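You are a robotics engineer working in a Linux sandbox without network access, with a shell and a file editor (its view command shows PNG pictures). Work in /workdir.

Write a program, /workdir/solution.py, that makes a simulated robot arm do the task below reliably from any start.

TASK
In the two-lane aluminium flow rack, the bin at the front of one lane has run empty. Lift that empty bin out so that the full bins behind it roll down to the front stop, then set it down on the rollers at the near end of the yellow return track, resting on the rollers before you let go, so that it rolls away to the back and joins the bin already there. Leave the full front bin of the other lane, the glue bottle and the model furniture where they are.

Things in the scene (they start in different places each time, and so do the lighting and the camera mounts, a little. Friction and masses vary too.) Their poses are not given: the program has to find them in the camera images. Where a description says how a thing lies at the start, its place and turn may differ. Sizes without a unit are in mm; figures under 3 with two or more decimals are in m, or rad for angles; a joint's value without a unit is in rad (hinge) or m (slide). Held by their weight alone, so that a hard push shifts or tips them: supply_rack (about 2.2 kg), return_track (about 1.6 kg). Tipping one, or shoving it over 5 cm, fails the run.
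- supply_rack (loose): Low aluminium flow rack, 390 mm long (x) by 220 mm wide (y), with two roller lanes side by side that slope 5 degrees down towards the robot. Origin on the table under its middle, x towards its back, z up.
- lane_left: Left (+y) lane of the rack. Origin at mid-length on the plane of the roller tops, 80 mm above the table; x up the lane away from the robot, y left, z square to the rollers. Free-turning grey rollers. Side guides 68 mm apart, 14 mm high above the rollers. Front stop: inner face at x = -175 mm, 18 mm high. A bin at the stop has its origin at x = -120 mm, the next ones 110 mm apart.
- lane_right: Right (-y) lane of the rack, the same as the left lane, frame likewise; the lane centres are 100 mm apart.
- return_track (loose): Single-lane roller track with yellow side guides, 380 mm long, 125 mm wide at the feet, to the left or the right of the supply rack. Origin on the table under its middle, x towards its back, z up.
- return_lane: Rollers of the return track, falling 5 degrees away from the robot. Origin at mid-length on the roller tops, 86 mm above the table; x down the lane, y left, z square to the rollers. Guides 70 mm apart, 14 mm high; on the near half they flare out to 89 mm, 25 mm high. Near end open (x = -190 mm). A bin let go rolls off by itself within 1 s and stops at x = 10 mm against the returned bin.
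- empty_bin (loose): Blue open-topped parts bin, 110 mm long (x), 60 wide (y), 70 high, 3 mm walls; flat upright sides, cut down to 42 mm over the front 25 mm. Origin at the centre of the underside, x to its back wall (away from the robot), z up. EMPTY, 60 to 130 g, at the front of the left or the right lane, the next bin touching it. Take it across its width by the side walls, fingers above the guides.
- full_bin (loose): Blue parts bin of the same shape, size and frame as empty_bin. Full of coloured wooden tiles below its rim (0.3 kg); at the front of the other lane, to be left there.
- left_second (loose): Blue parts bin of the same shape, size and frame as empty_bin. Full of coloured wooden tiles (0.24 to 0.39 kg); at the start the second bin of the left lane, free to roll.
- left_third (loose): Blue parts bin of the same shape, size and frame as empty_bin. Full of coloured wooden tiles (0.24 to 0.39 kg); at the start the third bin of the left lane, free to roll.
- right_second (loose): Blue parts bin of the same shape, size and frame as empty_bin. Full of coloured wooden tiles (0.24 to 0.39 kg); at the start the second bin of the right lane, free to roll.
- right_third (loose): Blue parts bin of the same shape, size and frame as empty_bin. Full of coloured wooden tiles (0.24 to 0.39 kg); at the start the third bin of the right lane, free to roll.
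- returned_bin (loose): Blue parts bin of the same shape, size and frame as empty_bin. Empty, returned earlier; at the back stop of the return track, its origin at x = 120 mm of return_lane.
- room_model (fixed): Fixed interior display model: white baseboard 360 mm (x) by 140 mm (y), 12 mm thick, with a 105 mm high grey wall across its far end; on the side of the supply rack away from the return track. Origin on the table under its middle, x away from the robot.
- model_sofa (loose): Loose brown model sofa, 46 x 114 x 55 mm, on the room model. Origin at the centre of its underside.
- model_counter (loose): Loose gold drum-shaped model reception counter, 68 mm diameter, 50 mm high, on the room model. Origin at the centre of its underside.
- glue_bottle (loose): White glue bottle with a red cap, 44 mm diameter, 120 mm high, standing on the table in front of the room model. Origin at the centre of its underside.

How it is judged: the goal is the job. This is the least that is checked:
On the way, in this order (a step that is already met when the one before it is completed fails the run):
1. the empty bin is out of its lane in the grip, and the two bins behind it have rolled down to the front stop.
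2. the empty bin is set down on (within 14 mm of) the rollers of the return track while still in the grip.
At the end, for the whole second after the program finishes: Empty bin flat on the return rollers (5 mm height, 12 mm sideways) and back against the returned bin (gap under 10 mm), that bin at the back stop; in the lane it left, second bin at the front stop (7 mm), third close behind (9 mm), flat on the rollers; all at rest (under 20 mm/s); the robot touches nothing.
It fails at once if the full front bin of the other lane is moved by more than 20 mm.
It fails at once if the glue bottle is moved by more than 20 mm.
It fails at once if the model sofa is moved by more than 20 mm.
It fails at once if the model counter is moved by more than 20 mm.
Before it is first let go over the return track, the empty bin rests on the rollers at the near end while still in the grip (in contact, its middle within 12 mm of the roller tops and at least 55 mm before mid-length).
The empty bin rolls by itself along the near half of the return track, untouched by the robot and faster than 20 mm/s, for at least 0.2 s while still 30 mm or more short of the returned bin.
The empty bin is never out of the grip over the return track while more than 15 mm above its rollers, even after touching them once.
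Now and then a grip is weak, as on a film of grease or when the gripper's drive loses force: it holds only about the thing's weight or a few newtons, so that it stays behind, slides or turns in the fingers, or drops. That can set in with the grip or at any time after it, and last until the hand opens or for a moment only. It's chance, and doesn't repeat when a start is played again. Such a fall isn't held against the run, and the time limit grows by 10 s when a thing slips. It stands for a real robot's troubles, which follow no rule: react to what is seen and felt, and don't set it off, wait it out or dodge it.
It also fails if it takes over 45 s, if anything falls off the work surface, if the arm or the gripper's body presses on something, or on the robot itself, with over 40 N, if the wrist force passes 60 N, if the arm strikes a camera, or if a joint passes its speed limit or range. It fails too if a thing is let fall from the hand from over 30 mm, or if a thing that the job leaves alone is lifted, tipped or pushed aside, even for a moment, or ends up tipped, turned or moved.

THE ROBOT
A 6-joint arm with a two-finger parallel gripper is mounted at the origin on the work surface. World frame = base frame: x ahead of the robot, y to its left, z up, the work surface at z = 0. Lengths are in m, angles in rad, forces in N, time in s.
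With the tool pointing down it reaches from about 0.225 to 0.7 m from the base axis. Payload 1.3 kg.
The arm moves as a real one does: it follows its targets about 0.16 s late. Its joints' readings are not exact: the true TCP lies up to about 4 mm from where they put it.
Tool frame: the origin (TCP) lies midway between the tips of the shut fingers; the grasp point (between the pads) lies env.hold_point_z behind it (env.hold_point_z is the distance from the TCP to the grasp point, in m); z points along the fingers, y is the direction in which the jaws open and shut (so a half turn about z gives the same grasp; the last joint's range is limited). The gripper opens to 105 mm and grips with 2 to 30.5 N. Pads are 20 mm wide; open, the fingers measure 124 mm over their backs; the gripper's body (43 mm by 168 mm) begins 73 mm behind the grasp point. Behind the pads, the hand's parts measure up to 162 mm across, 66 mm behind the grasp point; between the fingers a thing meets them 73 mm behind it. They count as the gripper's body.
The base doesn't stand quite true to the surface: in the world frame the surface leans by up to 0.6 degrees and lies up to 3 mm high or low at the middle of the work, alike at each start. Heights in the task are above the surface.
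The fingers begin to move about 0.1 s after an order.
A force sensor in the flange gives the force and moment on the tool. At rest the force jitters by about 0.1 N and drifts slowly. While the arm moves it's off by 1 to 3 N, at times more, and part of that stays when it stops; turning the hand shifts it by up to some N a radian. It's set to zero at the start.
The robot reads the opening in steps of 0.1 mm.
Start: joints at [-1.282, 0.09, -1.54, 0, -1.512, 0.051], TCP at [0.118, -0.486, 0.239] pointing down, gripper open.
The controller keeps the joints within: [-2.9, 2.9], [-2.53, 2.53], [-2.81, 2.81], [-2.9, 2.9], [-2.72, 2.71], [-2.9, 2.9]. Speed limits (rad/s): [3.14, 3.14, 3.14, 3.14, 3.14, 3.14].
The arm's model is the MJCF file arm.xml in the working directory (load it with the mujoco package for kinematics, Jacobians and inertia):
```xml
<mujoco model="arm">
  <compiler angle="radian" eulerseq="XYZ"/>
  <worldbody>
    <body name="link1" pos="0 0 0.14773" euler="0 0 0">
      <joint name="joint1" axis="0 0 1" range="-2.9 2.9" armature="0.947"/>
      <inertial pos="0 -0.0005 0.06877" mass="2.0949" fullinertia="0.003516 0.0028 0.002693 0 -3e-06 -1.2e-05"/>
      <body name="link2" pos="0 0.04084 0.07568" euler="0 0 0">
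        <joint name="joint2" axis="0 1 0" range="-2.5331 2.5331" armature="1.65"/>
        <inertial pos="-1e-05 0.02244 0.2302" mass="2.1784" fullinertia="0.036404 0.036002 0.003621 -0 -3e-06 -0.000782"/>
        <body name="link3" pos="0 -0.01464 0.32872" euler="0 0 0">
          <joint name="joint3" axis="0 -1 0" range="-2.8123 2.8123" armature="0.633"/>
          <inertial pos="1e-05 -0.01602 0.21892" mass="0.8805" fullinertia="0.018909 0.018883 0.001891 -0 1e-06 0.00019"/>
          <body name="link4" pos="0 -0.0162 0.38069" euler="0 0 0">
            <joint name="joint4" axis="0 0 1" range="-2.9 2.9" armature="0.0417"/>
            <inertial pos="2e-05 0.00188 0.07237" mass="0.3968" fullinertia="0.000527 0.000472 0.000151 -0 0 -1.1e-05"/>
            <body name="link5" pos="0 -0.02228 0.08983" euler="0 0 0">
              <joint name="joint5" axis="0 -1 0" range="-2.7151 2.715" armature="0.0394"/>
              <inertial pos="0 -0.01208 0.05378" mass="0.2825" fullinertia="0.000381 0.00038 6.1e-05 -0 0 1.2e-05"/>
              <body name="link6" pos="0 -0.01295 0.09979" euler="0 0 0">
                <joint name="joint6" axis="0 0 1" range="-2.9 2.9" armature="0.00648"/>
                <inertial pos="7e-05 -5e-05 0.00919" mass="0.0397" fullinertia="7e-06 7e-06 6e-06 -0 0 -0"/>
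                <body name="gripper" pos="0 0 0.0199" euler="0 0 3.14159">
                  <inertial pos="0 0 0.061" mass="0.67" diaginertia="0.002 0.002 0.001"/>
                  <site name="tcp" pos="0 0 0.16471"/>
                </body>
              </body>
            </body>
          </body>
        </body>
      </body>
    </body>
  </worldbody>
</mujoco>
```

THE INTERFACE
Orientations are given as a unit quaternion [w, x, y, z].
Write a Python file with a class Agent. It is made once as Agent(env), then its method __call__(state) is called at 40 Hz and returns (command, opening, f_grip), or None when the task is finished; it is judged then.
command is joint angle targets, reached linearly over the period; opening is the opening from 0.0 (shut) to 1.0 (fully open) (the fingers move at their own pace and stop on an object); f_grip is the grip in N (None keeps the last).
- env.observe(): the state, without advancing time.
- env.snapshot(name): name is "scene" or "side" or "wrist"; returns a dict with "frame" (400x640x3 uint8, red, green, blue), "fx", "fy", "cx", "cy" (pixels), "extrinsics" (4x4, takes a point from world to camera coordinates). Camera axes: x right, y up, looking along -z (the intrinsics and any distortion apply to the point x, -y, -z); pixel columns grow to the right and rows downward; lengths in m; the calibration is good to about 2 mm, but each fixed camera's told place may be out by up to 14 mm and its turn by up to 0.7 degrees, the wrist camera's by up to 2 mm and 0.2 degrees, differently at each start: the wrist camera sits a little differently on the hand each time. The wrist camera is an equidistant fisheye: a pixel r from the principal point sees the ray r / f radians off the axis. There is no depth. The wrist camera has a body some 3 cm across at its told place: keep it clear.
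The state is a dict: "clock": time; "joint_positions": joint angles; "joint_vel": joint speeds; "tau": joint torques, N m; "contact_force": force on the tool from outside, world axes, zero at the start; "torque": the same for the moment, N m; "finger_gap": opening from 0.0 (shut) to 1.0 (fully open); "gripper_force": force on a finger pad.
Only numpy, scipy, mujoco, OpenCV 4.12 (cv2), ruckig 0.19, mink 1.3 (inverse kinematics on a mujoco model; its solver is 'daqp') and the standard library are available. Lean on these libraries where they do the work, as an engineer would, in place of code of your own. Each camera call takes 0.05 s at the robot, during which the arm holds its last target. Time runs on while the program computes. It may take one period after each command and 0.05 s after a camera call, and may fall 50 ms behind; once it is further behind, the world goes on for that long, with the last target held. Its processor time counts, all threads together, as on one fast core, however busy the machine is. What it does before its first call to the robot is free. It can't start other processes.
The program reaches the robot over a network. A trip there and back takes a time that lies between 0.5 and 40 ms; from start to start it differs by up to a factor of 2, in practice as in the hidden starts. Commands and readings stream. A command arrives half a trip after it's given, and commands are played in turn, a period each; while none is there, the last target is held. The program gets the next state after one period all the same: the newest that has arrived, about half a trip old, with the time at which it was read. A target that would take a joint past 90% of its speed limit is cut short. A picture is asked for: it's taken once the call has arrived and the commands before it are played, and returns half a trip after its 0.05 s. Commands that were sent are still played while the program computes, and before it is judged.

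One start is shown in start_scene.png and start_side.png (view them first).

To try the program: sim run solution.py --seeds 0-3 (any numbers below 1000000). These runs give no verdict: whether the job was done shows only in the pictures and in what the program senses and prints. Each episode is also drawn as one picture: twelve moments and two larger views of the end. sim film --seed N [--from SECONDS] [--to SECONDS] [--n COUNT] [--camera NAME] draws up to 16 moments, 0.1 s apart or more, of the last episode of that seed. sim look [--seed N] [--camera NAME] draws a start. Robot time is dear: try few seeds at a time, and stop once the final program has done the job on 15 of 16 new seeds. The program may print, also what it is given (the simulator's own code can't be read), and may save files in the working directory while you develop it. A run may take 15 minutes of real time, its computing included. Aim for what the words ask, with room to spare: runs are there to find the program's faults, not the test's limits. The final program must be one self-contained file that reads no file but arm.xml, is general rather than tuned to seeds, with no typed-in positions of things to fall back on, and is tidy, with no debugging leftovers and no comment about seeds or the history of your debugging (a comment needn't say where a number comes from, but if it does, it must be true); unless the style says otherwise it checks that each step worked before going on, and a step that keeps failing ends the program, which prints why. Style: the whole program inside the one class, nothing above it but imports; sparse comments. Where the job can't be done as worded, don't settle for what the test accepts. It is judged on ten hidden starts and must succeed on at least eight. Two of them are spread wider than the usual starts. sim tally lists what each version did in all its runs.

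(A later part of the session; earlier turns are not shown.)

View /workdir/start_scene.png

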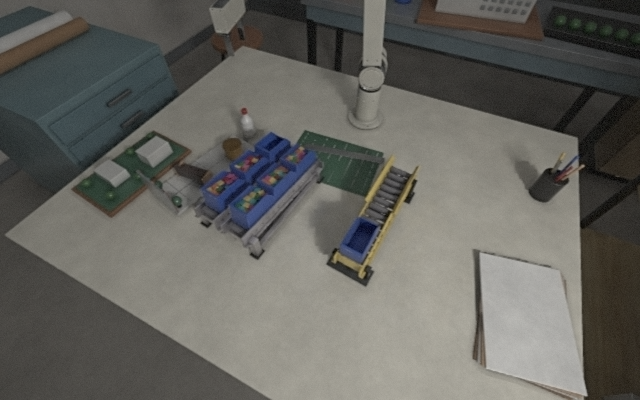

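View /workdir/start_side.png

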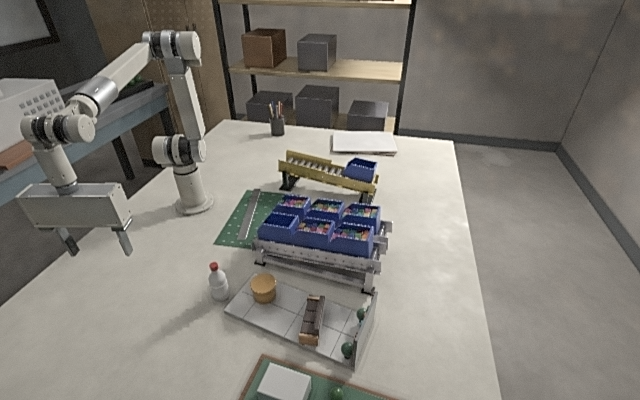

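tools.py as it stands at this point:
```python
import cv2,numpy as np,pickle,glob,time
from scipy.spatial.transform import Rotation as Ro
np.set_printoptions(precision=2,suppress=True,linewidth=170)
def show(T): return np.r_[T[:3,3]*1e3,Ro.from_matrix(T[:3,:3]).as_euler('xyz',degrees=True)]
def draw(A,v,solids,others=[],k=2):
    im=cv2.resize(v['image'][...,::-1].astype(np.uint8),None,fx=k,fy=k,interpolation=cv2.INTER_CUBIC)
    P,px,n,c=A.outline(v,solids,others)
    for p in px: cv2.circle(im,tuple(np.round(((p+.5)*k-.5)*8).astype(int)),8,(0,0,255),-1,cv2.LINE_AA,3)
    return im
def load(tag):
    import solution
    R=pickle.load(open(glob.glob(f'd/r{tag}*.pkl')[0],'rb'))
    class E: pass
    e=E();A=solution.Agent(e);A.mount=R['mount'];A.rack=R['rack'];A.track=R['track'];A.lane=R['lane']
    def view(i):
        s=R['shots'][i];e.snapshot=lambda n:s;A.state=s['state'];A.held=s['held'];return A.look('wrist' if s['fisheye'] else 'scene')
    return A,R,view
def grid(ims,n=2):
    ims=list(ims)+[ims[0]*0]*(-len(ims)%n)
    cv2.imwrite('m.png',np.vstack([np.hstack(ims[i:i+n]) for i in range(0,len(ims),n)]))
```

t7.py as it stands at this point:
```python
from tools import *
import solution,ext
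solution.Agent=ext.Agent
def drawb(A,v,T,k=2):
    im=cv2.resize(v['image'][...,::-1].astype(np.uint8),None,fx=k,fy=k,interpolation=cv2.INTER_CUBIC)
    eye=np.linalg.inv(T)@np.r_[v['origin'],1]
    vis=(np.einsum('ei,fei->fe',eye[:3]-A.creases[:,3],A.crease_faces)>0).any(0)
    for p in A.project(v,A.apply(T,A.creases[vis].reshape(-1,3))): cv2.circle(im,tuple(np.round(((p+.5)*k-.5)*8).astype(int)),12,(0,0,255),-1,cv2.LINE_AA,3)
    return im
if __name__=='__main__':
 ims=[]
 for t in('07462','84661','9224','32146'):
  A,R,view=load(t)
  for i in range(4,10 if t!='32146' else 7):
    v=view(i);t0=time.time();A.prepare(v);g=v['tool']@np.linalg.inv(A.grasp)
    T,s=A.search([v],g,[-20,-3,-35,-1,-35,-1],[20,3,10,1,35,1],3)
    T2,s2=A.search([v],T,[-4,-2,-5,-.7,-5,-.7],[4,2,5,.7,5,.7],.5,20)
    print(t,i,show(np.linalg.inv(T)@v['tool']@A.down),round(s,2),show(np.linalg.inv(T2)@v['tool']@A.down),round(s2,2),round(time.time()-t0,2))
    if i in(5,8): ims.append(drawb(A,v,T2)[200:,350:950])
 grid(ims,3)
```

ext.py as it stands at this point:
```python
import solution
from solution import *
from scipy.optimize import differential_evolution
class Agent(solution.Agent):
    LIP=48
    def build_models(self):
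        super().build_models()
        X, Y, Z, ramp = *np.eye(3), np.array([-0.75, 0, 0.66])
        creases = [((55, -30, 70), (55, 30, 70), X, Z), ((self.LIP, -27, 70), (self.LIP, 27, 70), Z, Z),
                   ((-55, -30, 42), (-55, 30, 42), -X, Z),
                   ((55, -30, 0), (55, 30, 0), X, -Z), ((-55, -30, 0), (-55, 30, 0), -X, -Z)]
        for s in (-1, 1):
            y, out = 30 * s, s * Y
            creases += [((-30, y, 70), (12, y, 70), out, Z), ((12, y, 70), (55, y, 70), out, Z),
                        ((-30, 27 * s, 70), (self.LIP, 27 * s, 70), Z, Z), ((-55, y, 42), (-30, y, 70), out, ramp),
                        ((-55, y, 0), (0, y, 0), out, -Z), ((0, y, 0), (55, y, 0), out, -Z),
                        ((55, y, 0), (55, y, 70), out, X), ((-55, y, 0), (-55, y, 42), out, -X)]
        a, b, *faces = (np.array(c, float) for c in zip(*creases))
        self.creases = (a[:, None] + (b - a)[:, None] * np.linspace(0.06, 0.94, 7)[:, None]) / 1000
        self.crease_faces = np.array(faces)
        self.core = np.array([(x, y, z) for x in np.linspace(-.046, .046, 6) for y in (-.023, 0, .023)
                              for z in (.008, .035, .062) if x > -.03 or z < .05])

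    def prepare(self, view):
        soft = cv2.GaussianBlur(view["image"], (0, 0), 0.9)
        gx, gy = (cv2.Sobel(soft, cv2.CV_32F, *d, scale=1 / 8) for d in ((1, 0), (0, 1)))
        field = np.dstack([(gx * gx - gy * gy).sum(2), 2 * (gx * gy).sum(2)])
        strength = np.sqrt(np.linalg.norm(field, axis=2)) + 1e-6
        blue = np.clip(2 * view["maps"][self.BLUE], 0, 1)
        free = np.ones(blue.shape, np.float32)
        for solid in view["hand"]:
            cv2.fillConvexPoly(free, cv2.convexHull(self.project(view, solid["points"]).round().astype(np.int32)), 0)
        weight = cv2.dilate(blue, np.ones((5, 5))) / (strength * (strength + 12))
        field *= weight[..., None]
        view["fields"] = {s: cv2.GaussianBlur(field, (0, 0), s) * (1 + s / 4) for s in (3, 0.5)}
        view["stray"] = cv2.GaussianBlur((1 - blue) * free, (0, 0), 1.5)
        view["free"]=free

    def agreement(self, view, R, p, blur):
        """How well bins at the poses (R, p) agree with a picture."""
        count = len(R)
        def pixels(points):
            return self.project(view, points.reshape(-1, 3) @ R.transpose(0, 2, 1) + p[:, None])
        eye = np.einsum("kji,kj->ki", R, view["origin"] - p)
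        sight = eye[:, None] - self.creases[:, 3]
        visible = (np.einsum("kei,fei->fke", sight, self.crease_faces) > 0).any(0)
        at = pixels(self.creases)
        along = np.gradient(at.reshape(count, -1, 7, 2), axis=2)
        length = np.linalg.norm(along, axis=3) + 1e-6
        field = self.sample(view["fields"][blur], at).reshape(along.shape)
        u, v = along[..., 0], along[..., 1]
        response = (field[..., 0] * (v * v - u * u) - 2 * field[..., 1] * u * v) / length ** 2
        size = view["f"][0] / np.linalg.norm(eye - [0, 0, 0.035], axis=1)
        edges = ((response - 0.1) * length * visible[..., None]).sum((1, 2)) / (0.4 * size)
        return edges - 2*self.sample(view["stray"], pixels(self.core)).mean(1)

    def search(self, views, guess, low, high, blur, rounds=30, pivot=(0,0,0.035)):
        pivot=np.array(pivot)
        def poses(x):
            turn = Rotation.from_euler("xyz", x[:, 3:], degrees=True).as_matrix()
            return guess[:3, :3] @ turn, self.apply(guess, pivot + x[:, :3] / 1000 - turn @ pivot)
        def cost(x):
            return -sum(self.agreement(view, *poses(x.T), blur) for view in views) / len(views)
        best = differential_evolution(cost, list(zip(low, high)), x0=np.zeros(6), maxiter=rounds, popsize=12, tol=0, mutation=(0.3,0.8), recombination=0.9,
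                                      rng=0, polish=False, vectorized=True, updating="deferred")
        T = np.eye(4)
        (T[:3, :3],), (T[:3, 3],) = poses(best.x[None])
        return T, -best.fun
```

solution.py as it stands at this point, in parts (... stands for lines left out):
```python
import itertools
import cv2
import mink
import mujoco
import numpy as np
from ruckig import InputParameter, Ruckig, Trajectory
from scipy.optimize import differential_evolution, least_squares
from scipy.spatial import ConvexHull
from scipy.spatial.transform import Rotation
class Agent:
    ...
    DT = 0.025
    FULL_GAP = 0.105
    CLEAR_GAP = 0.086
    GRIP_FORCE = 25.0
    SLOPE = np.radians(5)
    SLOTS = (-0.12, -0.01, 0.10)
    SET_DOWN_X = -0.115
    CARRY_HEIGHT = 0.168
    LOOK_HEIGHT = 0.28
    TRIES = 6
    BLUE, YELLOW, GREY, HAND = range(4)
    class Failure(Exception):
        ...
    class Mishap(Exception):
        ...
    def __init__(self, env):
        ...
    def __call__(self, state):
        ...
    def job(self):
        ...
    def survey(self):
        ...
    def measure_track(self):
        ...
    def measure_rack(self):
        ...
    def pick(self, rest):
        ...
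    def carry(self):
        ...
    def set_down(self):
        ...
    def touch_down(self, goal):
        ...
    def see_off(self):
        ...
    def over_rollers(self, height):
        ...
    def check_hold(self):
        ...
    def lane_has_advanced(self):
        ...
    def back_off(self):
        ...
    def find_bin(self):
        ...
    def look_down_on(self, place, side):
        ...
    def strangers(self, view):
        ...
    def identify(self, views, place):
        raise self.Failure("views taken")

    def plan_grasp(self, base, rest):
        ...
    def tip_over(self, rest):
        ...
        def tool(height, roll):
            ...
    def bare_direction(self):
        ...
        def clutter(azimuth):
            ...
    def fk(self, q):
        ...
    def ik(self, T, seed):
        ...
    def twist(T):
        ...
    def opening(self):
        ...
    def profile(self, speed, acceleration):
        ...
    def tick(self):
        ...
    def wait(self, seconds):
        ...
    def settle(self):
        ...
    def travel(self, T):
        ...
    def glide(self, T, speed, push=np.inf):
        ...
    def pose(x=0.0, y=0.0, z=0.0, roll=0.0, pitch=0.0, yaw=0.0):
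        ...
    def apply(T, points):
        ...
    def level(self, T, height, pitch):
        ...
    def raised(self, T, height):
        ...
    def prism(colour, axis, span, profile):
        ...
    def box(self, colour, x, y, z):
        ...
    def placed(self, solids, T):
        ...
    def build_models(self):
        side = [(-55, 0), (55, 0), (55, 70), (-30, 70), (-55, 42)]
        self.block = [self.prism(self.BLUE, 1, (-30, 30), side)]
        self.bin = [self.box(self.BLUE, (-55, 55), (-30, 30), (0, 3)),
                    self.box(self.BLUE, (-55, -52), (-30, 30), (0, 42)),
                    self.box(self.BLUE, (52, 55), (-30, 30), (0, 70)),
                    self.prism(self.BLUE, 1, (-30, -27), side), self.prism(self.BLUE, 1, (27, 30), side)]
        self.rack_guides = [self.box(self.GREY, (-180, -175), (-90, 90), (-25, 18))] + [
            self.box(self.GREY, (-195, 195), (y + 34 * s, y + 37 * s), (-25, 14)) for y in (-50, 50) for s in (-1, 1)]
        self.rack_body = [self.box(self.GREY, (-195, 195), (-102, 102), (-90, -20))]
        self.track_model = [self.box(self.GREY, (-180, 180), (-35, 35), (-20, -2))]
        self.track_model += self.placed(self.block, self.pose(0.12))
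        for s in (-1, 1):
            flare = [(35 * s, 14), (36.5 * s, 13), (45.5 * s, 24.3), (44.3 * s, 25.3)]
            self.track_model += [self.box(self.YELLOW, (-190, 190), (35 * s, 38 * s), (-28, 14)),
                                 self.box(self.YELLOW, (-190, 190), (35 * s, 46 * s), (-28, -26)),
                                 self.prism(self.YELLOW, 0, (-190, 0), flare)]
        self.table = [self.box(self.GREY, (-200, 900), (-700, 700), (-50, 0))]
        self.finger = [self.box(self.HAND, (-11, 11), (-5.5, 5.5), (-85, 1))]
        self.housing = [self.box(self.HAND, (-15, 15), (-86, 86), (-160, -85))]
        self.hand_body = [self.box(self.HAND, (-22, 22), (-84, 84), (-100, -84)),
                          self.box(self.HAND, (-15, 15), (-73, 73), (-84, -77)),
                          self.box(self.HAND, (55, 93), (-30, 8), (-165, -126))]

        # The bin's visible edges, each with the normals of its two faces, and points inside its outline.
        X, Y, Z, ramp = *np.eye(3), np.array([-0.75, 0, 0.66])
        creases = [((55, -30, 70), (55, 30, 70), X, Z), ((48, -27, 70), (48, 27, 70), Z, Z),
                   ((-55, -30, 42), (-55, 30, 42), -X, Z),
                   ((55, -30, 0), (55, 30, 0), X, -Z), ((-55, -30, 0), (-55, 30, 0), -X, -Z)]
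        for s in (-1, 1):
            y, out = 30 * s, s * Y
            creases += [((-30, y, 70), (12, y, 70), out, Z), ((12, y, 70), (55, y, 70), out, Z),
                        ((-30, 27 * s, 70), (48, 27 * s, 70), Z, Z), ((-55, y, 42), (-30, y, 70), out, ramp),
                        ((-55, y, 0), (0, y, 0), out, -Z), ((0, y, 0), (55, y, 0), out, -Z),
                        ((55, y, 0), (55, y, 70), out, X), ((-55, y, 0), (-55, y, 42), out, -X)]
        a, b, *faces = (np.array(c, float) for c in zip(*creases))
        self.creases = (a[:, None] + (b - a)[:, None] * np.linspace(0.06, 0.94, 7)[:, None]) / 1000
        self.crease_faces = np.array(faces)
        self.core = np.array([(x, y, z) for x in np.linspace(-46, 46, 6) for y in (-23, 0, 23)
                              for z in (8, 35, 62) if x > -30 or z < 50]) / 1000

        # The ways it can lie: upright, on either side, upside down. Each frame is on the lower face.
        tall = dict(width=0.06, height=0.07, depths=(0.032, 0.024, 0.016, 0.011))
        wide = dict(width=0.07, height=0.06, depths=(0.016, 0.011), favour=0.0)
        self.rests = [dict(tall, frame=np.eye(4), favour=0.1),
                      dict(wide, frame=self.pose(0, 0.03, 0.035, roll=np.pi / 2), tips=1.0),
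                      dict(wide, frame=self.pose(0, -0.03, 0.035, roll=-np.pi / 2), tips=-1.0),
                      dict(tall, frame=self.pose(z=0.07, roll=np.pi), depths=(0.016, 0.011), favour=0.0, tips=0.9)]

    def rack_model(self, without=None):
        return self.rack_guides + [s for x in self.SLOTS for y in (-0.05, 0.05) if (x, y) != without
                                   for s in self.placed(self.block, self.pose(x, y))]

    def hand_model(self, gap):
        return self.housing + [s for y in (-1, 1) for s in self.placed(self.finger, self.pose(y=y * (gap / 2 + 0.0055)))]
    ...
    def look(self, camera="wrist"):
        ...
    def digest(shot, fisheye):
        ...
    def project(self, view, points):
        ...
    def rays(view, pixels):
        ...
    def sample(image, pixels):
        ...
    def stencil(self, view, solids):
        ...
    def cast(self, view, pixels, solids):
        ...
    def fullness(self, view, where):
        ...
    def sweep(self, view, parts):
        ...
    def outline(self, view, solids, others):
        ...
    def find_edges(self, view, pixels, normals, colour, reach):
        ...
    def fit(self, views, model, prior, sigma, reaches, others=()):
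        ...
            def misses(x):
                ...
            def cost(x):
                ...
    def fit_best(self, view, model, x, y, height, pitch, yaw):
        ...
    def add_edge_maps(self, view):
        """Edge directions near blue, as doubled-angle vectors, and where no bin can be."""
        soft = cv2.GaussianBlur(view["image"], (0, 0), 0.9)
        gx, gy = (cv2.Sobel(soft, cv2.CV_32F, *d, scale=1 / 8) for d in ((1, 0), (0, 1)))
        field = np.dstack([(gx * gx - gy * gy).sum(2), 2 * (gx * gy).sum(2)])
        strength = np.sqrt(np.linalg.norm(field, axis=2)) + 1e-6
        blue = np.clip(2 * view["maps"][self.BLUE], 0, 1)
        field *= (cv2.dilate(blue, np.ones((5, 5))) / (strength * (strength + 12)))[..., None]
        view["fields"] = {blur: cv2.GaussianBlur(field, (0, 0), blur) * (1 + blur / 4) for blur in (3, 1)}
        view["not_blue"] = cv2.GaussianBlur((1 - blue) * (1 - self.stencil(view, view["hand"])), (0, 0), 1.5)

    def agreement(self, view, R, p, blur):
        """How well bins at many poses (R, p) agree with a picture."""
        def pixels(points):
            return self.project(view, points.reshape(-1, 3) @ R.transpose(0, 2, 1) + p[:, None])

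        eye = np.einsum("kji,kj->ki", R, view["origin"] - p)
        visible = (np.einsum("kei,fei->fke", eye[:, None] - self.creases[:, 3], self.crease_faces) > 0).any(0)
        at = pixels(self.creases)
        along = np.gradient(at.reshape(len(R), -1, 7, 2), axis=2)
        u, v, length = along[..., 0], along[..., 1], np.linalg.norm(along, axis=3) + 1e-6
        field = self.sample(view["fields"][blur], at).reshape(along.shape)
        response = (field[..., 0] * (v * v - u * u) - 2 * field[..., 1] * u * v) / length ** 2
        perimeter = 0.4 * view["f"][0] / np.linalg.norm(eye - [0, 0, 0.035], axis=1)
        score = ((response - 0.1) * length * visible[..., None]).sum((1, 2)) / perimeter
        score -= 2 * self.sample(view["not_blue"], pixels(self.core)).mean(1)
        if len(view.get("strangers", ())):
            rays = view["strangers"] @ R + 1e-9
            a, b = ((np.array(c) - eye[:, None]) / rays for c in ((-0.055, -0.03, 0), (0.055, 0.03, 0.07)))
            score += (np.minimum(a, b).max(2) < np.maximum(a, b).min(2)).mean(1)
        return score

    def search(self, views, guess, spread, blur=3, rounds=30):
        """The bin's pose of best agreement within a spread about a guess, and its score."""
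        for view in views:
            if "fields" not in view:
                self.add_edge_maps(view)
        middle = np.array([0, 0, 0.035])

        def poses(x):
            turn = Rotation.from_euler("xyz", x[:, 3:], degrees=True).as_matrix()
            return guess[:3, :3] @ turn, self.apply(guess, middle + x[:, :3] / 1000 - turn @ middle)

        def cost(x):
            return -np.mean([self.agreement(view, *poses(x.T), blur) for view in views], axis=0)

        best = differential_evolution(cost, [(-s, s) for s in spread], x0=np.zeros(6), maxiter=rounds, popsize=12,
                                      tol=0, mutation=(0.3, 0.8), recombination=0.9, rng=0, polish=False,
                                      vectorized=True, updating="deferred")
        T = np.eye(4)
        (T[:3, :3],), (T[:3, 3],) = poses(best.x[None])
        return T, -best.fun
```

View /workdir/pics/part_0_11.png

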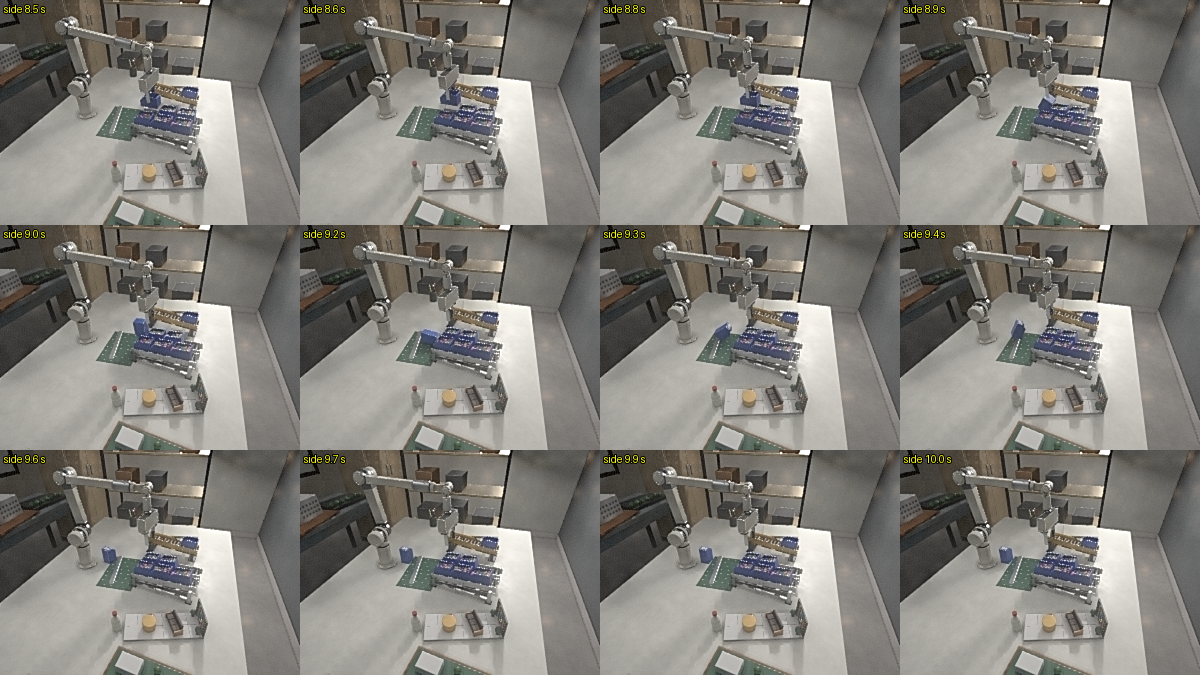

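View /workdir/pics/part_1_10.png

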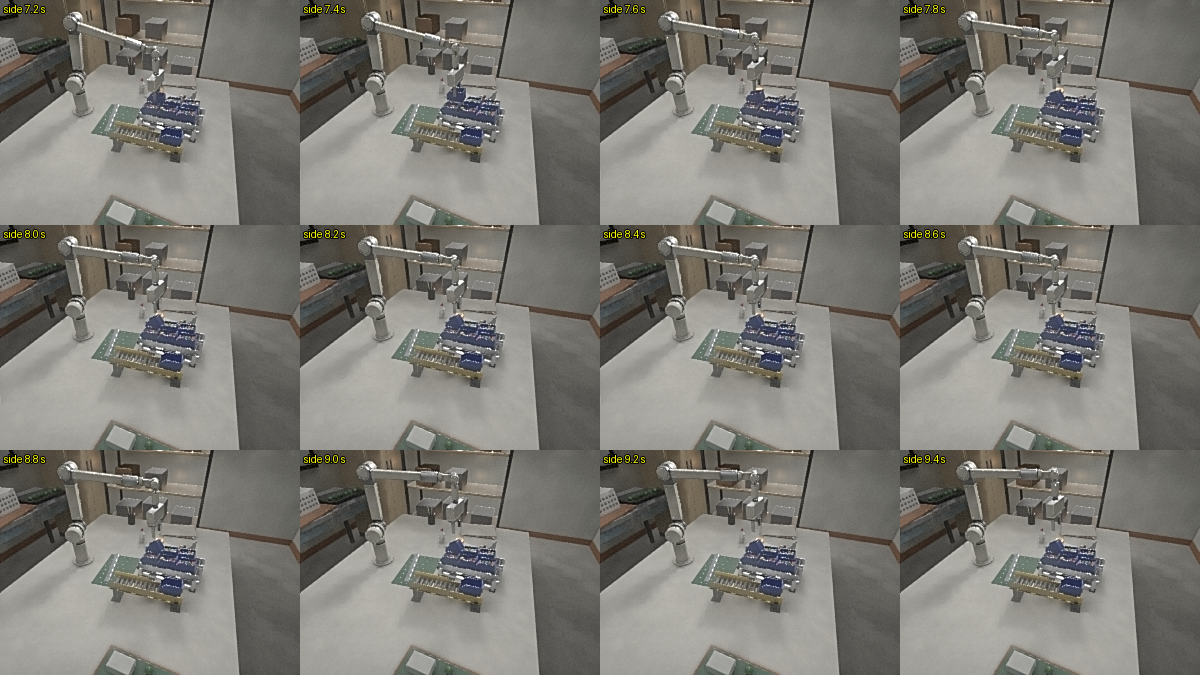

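```bash
cd /workdir; python - <<'E'
s=open('solution.py').read()
s=s.replace('''        raise self.Failure("views taken")
''','''        """Best pose over all the ways the bin can lie, then over that pose's look-alikes."""
        middle, found = self.pose(z=0.035), []
        for rest in self.rests:
            attitude = np.linalg.inv(rest["frame"])
            attitude[:3, 3] = place
            for yaw in (0, np.pi):
                spin = self.pose(*place) @ self.pose(yaw=yaw) @ self.pose(*-place)
                found.append(self.search(views, spin @ attitude @ np.linalg.inv(middle),
                                         (45, 45, 70, 45, 45, 95), axes=np.eye(3), rounds=35))
        best = max(found, key=lambda f: f[1])[0]
        for roll, yaw in itertools.product(np.arange(4) * np.pi / 2, (0, np.pi)):
            alike = best @ middle @ self.pose(roll=roll, yaw=yaw) @ np.linalg.inv(middle)
            found.append(self.search(views, alike, (15, 15, 30, 20, 20, 12), axes=np.eye(3)))
        found.sort(key=lambda f: -f[1])
        self.found=found
        return max((self.search(views, T, (6, 6, 12, 8, 8, 6), axes=np.eye(3), blur=1) for T, _ in found[:4]),
                   key=lambda f: f[1])
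''')
s=s.replace("def search(self, views, guess, spread, blur=3, rounds=30):","def search(self, views, guess, spread, axes=None, blur=3, rounds=30):")
s=s.replace('''        """The bin's pose of best agreement within a spread about a guess, and its score."""''','''        """The bin's pose of best agreement within a spread about a guess (along its own or given axes)."""''')
s=s.replace('''        middle = np.array([0, 0, 0.035])

        def poses(x):
            turn = Rotation.from_euler("xyz", x[:, 3:], degrees=True).as_matrix()
            return guess[:3, :3] @ turn, self.apply(guess, middle + x[:, :3] / 1000 - turn @ middle)
''','''        axes = guess[:3, :3] if axes is None else axes
        middle = np.array([0, 0, 0.035])

        def poses(x):
            R = axes @ Rotation.from_euler("xyz", x[:, 3:], degrees=True).as_matrix() @ axes.T @ guess[:3, :3]
            return R, self.apply(guess, middle) + x[:, :3] @ axes.T / 1000 - R @ middle
''')
a=s.index("        # The ways it can lie");b=s.index("    def rack_model")
s=s[:a]+'''        # The ways it can lie. Each has a frame on the lower face with the jaws along y, and the
        # direction in that frame and the angle by which tipping brings it nearer to upright.
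        def rest(frame, width, height, depths, towards=0, lever=0, tips=0):
            return dict(frame=frame, width=width, height=height, depths=depths, tips=tips,
                        edge=self.pose(y=lever) @ self.pose(yaw=-np.radians(towards + 90)))

        deep, shallow = (0.032, 0.024, 0.016, 0.011), (0.016, 0.011)
        self.rests = [rest(np.eye(4), 0.06, 0.07, deep),
                      rest(self.pose(0, 0.03, 0.035, roll=np.pi / 2), 0.07, 0.06, shallow, -90, 0.035, 1.0),
                      rest(self.pose(0, -0.03, 0.035, roll=-np.pi / 2), 0.07, 0.06, shallow, 90, 0.035, 1.0),
                      rest(self.pose(0, 0, 0.07, roll=np.pi), 0.06, 0.07, shallow, 90, 0.03, 0.95),
                      rest(self.pose(0.055, 0, 0.035, pitch=-np.pi / 2), 0.06, 0.11, deep, 180, 0.035, 1.15),
                      rest(self.pose(-0.055, 0, 0.035, pitch=np.pi / 2), 0.06, 0.11, deep, 0, 0.035, 1.15)]

'''+s[b:]
s=s.replace("self.housing = [self.box(self.HAND, (-15, 15), (-86, 86), (-160, -85))]","self.housing = [self.box(self.HAND, (-15, 15), (y, y + 29), (-160, -85)) for y in range(-87, 87, 29)]")
open('solution.py','w').write(s)
E
cat >> tools.py <<'E'
def drawb(A,v,T,k=2,crop=None):
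    im=cv2.resize(v['image'][...,::-1].clip(0,255).astype(np.uint8),None,fx=k,fy=k,interpolation=cv2.INTER_CUBIC)
    eye=np.linalg.inv(T)@np.r_[v['origin'],1]
    vis=(np.einsum('ei,fei->fe',eye[:3]-A.creases[:,3],A.crease_faces)>0).any(0)
    px=A.project(v,A.apply(T,A.creases[vis].reshape(-1,3)))
    for p in px: cv2.circle(im,tuple(np.round(((p+.5)*k-.5)*8).astype(int)),9,(0,0,255),-1,cv2.LINE_AA,3)
    if crop: im=cv2.getRectSubPix(im,(crop,crop),tuple(px.mean(0)*k))
    return im
E
cat > t11.py <<'E'
from tools import *
ims=[]
for t in '59521 62451 24695 24050 42585 50678'.split():
    A,R,view=load(t+'i');n=len(R['shots'])
    V=[view(i) for i in range(n-3,n)]
    for v in V: v['strangers']=A.strangers(v)
    t0=time.time();T,s=A.identify(V[1:],R['shots'][-1]['place']);print(t,show(T),'low %.0f'%(A.apply(T,A.block[0]['corners'])[:,2].min()*1e3),round(s,2),round(time.time()-t0,2))
    for f in A.found[:6]: print('     ',show(f[0]),round(f[1],2))
    ims+=[drawb(A,v,T,2,400) for v in V[1:]]
grid(ims,4)
E
python t11.py
```

View /workdir/m.png

```text
59521 [468.09  90.55  81.53 -94.95  21.37  -8.68] low 28 1.55 3.01
      [460.02 126.41  50.05  -5.52  21.53  -8.04] 1.59
      [466.62  89.75  83.59 -95.67  21.52 -10.42] 1.58
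      [466.62  89.75  83.59 -95.67  21.52 -10.42] 1.58
      [475.35 124.33  46.33   5.    -2.19 174.73] 1.57
      [474.89 124.23  56.36  -5.53   2.91  -7.84] 1.56
      [478.12 112.52  53.49   6.98   1.52 173.89] 1.52
62451 [ 502.9  -101.05    1.78    0.41    0.3   172.99] low 1 1.81 2.91
      [486.63 -98.58   3.33  -0.37  17.54  -7.58] 1.81
      [486.62 -98.58   3.16  -0.33  17.57  -7.58] 1.81
      [498.84 -99.58  -0.02  -0.22  -4.93 173.31] 1.76
      [490.16 -98.63   7.08  -0.23 -17.33 173.7 ] 1.74
      [ 502.32  -99.79   63.88 -179.91    1.78  173.04] 1.68
      [499.54 -66.16  28.13  79.31  17.48  -8.53] 1.67
24695 [ 552.31 -164.08   29.63  -81.31   -1.52  -31.86] low -1 1.62 2.94
      [ 552.32 -164.26   29.21  -81.3    -1.35  -31.62] 1.56
      [ 552.32 -164.26   29.21  -81.3    -1.35  -31.62] 1.56
      [ 584.07 -113.78   25.37  -77.24    1.42  148.43] 1.48
      [ 584.37 -112.94   29.03   77.2    -1.4   -32.03] 1.45
      [ 585.82 -109.88   30.88  -85.99    1.42  148.45] 1.41
      [ 586.3  -109.72   32.94   85.66   -1.5   -31.53] 1.4
24050 [451.17 348.91 122.54 -77.57   4.36   2.85] low 89 1.7 2.94
      [451.56 348.77 123.96 -77.88   6.     3.29] 1.64
      [451.56 348.77 123.96 -77.88   6.     3.29] 1.64
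      [ 458.14  349.17  127.58   79.73    7.34 -175.87] 1.46
      [ 458.32  349.37  127.69   79.63    7.33 -175.69] 1.46
      [449.94 416.79 136.1  102.11   0.17   3.95] 1.34
      [ 450.88  417.3   137.87 -100.98    0.42 -176.28] 1.34
42585 [475.68 200.03 122.88 -78.49   1.57  -3.46] low 92 1.76 2.88
      [475.68 199.94 123.17 -78.78   1.94  -3.54] 1.72
      [475.74 199.97 123.23 -78.73   1.79  -3.5 ] 1.72
      [479.22 199.11 126.41  79.53   4.56 176.75] 1.51
      [478.59 199.25 125.51  79.68   0.45 177.18] 1.5
      [483.16 244.95  98.06 -20.06   4.44 176.82] 1.41
      [483.14 244.99  97.98 -20.35   4.44 176.95] 1.41
50678 [ 390.59 -172.6    10.08   -1.51    0.25 -136.14] low 9 1.74 2.72
      [ 378.3  -184.14   12.72    1.86   18.7    44.4 ] 1.73
      [ 378.22 -184.21   12.95    1.85   18.74   44.3 ] 1.73
      [ 385.58 -178.1    15.95   -1.93   -8.68 -135.67] 1.72
      [ 384.88 -178.66   15.01   -1.87   -8.78 -135.66] 1.72
      [ 356.62 -150.15   18.08   92.48    9.95   47.29] 1.59
      [ 357.58 -149.6    20.81   92.29    9.71   46.3 ] 1.59
```

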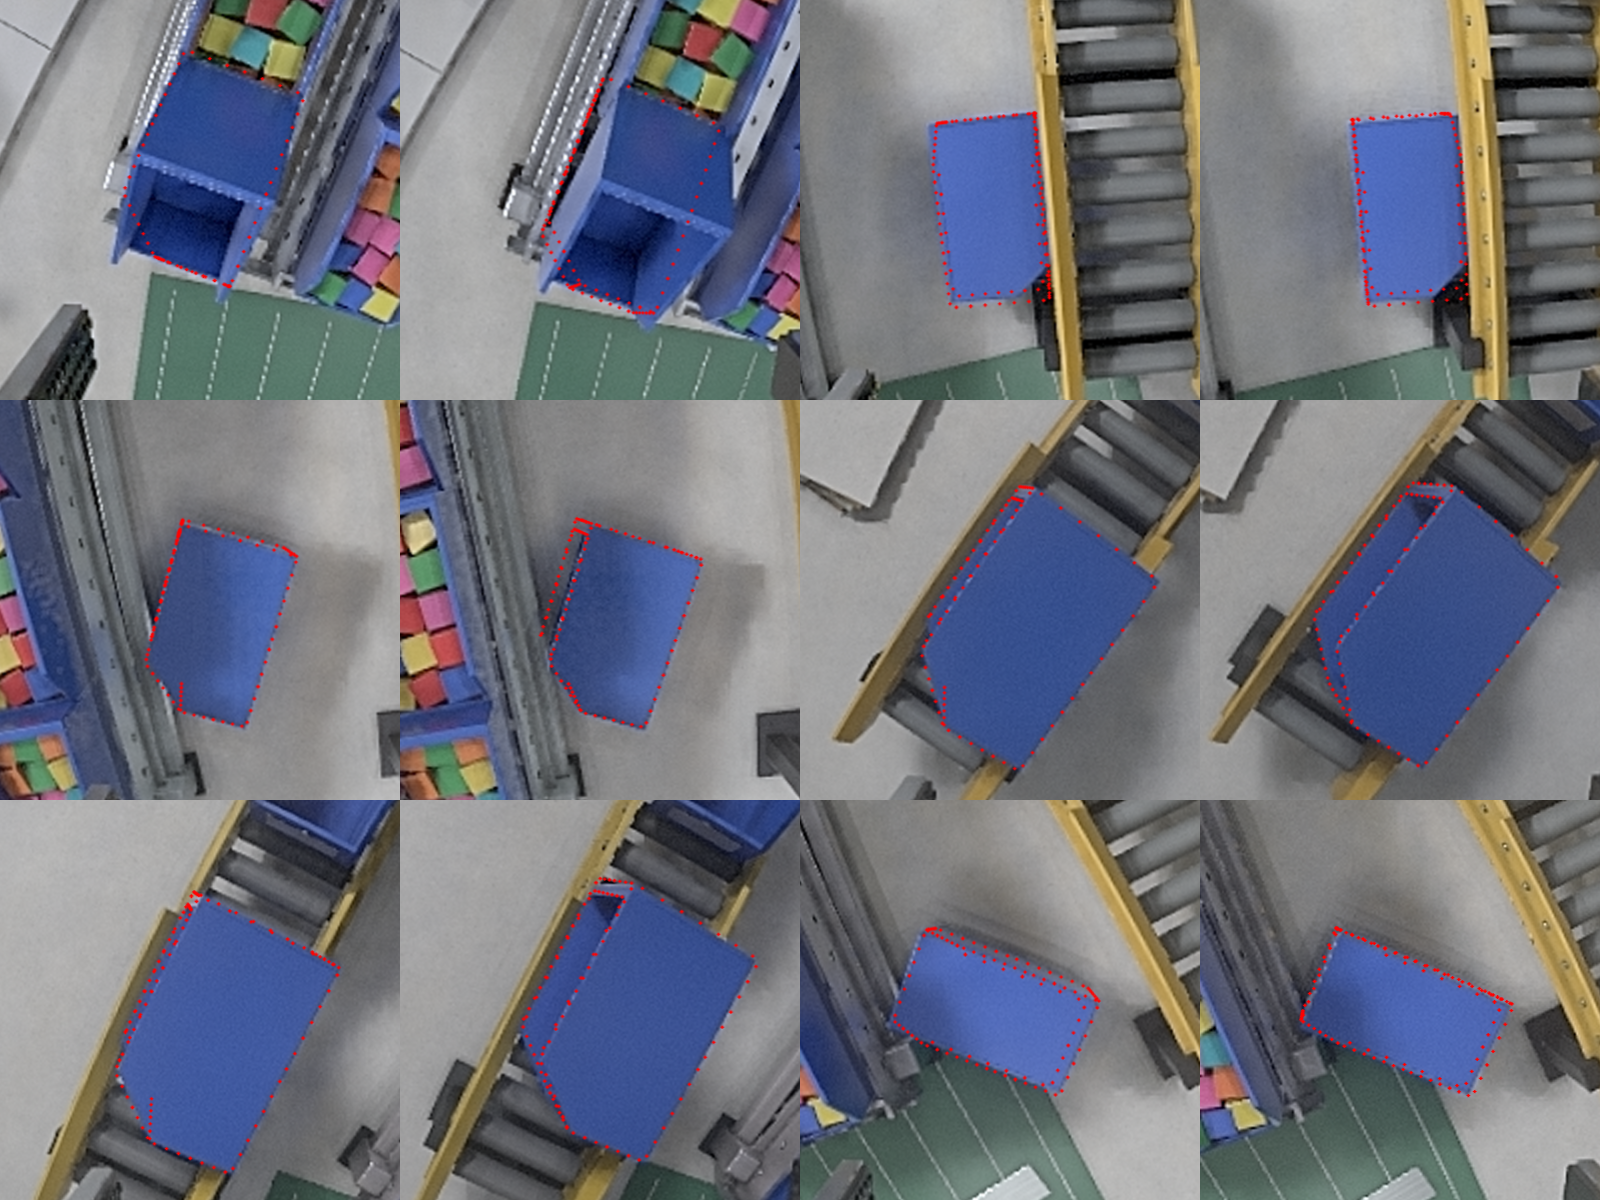

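```bash
cd /workdir; python - <<'E'
s=open('solution.py').read()
s=s.replace('''        field *= (cv2.dilate(blue, np.ones((5, 5))) / (strength * (strength + 12)))[..., None]
        view["fields"] = {blur: cv2.GaussianBlur(field, (0, 0), blur) * (1 + blur / 4) for blur in (3, 1)}
''','''        ridge = cv2.Canny(*((16 * g).astype(np.int16) for g in (gx, gy)), 20, 40, L2gradient=True) > 0
        field *= (ridge * cv2.dilate(blue, np.ones((5, 5))) / (strength * (strength + 5)))[..., None]
        view["fields"] = {blur: cv2.GaussianBlur(field, (0, 0), blur) * 2.2 * blur for blur in (3, 1)}
''')
s=s.replace('''        visible = (np.einsum("kei,fei->fke", eye[:, None] - self.creases[:, 3], self.crease_faces) > 0).any(0)
''','''        sight = eye[:, None] - self.creases[:, 3]
        facing = np.einsum("kei,fei->fke", sight, self.crease_faces).max(0) / np.linalg.norm(sight, axis=2)
        visible = np.clip(facing / 0.15, 0, 1)
        if blur > 1:
            visible[:, self.inner] *= 0.2  # blurred, they would borrow from the outer rim
''')
s=s.replace("        self.core = np","        self.inner = (faces[0] == faces[1]).all(1)\n        self.core = np")
s=s.replace("(response - 0.1)","(np.minimum(response, 0.7) - 0.2)")
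s=s.replace('''        self.found=found
        return max((self.search(views, T, (6, 6, 12, 8, 8, 6), axes=np.eye(3), blur=1) for T, _ in found[:4]),
                   key=lambda f: f[1])
''','''        final=[self.search(views, T, (6, 6, 12, 8, 8, 6), axes=np.eye(3), blur=1) for T, _ in found[:6]]
        self.found=final=sorted([(T, s - self.implausibility(T)) for T,s in final],key=lambda f:-f[1])
        return final[0]

    def implausibility(self, T):
        """Penalty for a bin that sinks into the things around it or floats above them."""
        room = self.room(self.apply(T, self.block[0]["points"]), self.obstacles(without=(self.SLOTS[0], self.lane)))
        return 15 * max(abs(room) - 0.005, 0)

    def obstacles(self, without=None):
        solids = self.placed(self.rack_model(without) + self.rack_body, self.rack)
        return np.array([s["planes"] for s in solids + self.placed(self.track_model, self.track) + self.table])

    @staticmethod
    def room(points, planes):
        return (planes[..., :3] @ points.T + planes[..., 3:]).max(1).min()
''')
open('solution.py','w').write(s)
E
python t11.py
cat > t12.py <<'E'
from tools import *
for t,ii in(('07462',(5,6,7,9,10,11)),('84661',range(4,10)),('66415',(5,6,7,9,10,11)),('32146',(4,5,6))):
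  A,R,view=load(t+'.pkl'[:0]) if 0 else load(t)
  for i in ii:
    v=view(i)
    if not v['fisheye']: continue
    t0=time.time();g=v['tool']@np.linalg.inv(A.pose(.004,0,.038)@A.down)
    T,s=A.search([v],g,(20,2.5,28,.3,30,.3));print(t,i,show(np.linalg.inv(T)@v['tool']@A.down),round(s,2),round(time.time()-t0,2))
E
python t12.py
```

View /workdir/m.png

```text
59521 [466.17 126.56  97.76  -0.85 -53.45 174.39] low 53 1.26 3.36
      [466.17 126.56  97.76  -0.85 -53.45 174.39] 1.26
      [515.72 121.77 132.26 173.53 -66.62 178.19] 1.18
      [457.75 128.53 112.13   8.64  78.57   1.9 ] 1.16
      [490.32 156.93 108.5  -79.36 -66.04 164.3 ] 1.09
      [479.77  89.94 105.35  95.14 -64.41 163.56] 1.05
      [488.39 159.22 100.72 -84.52 -61.95 169.56] 1.0
62451 [ 502.55 -101.61   68.74 -176.4    -4.49   -6.98] low -5 1.19 3.51
      [ 502.55 -101.61   68.74 -176.4    -4.49   -6.98] 1.19
      [497.12 -95.98   8.58   4.48   5.17  -6.07] 1.19
      [497.23 -96.     8.74   4.51   5.05  -6.05] 1.19
      [ 502.44 -100.65   67.68  177.32    3.95  172.73] 1.16
      [504.63 -97.07   9.    -4.13   3.07 173.5 ] 1.16
      [496.09 -96.78   4.98  -3.32 -10.18 173.83] 1.12
24695 [ 549.54 -166.36   31.29  -88.11   -0.49  -32.04] low 1 1.32 3.42
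      [ 549.54 -166.36   31.29  -88.11   -0.49  -32.04] 1.32
      [ 549.29 -166.29   30.84  -88.15    0.    -31.98] 1.32
      [ 585.68 -109.89   30.78  -85.82    1.75  148.65] 1.14
      [ 586.82 -108.03   34.75   90.49   -1.97  -31.67] 1.13
      [ 586.85 -108.12   34.06   90.19   -1.85  -31.87] 1.13
      [ 558.28 -153.99    2.92  -25.25   -0.61  -31.69] 0.96
24050 [450.97 348.74 123.   -76.97   5.35   2.71] low 89 1.59 3.37
      [450.97 348.74 123.   -76.97   5.35   2.71] 1.59
      [450.94 348.74 123.19 -77.16   5.6    2.83] 1.58
      [ 449.49  416.8   137.47 -101.73   -4.23 -176.56] 1.25
      [ 449.19  416.86  137.3  -101.82   -4.74 -176.72] 1.25
      [449.36 416.79 137.48 102.42   5.63   2.95] 1.24
      [449.66 416.41 136.06 103.38   5.27   2.72] 1.23
42585 [474.48 200.09 121.42 -77.7    4.45  -3.04] low 88 1.43 3.41
      [474.48 200.09 121.42 -77.7    4.45  -3.04] 1.43
      [474.48 200.09 121.42 -77.7    4.45  -3.04] 1.43
      [ 480.22  268.53  138.83 -100.34    1.17  178.26] 1.13
      [ 480.26  268.55  138.98 -100.48    1.22  178.21] 1.13
      [479.25 268.03 136.47 102.4    3.33  -2.99] 1.12
      [480.3  268.15 134.34 101.39   0.46  -3.29] 1.11
50678 [ 391.34 -173.34   74.24  179.27    0.75 -136.49] low 3 1.35 3.36
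      [ 391.34 -173.34   74.24  179.27    0.75 -136.49] 1.35
      [ 391.16 -173.43   74.01  179.32    0.95 -136.46] 1.35
      [ 391.07 -173.7    74.61 -179.23    0.23   43.67] 1.34
      [ 383.95 -179.21   13.7     1.22    8.01   43.47] 1.23
      [ 395.69 -168.11   10.54   -0.96    6.65 -136.28] 1.22
      [ 391.77 -171.33    7.03   -1.18    1.86 -136.48] 1.2
07462 5 [ 4.44 -1.1  38.76 -0.12 -0.37 -0.15] 0.48 0.07
07462 6 [ 3.47 -0.52 37.81  0.29  1.22 -0.23] 0.44 0.07
07462 7 [ 3.92 -0.92 37.96 -0.18  0.31 -0.05] 0.39 0.07
07462 9 [ 3.81 -0.77 39.1  -0.16  0.24 -0.02] 0.42 0.07
07462 10 [ 5.26 -0.36 39.7   0.04 -2.05 -0.09] 0.41 0.07
07462 11 [ 5.04 -0.59 39.44 -0.08 -1.78  0.07] 0.45 0.07
84661 4 [ 7.52  0.8  43.98 -0.04 -2.71  0.28] 0.42 0.07
84661 5 [ 5.64 -0.59 41.1  -0.16 -1.9   0.23] 0.44 0.07
84661 6 [ 5.07 -0.53 41.39 -0.   -2.08  0.14] 0.43 0.07
84661 7 [ 5.36 -0.6  41.44 -0.23 -2.42  0.3 ] 0.4 0.07
84661 8 [ 5.   -0.3  40.84  0.04 -2.67  0.13] 0.46 0.07
84661 9 [ 4.55 -0.97 40.73 -0.04 -4.96 -0.24] 0.46 0.07
66415 5 [ 6.5  -0.51 41.56 -0.31 -1.63  0.3 ] 0.48 0.06
66415 6 [ 5.05  0.06 39.89 -0.13  0.1   0.15] 0.45 0.06
66415 7 [ 4.65  0.43 39.79 -0.08  0.27 -0.05] 0.42 0.07
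66415 9 [ 4.82  0.08 39.23  0.1  -0.31 -0.07] 0.45 0.06
66415 10 [ 5.01 -0.08 39.5  -0.27 -0.05 -0.2 ] 0.48 0.07
66415 11 [ 5.79  0.01 39.63  0.13 -1.29 -0.17] 0.46 0.07
32146 4 [ 5.58  0.25 39.34  0.04 -1.21  0.06] 0.48 0.07
32146 5 [ 7.6   0.37 51.96 -0.18 -1.68  0.14] 0.48 0.07
32146 6 [-1.2  -2.1  65.98  0.09 -1.09  0.29] 0.21 0.07
```

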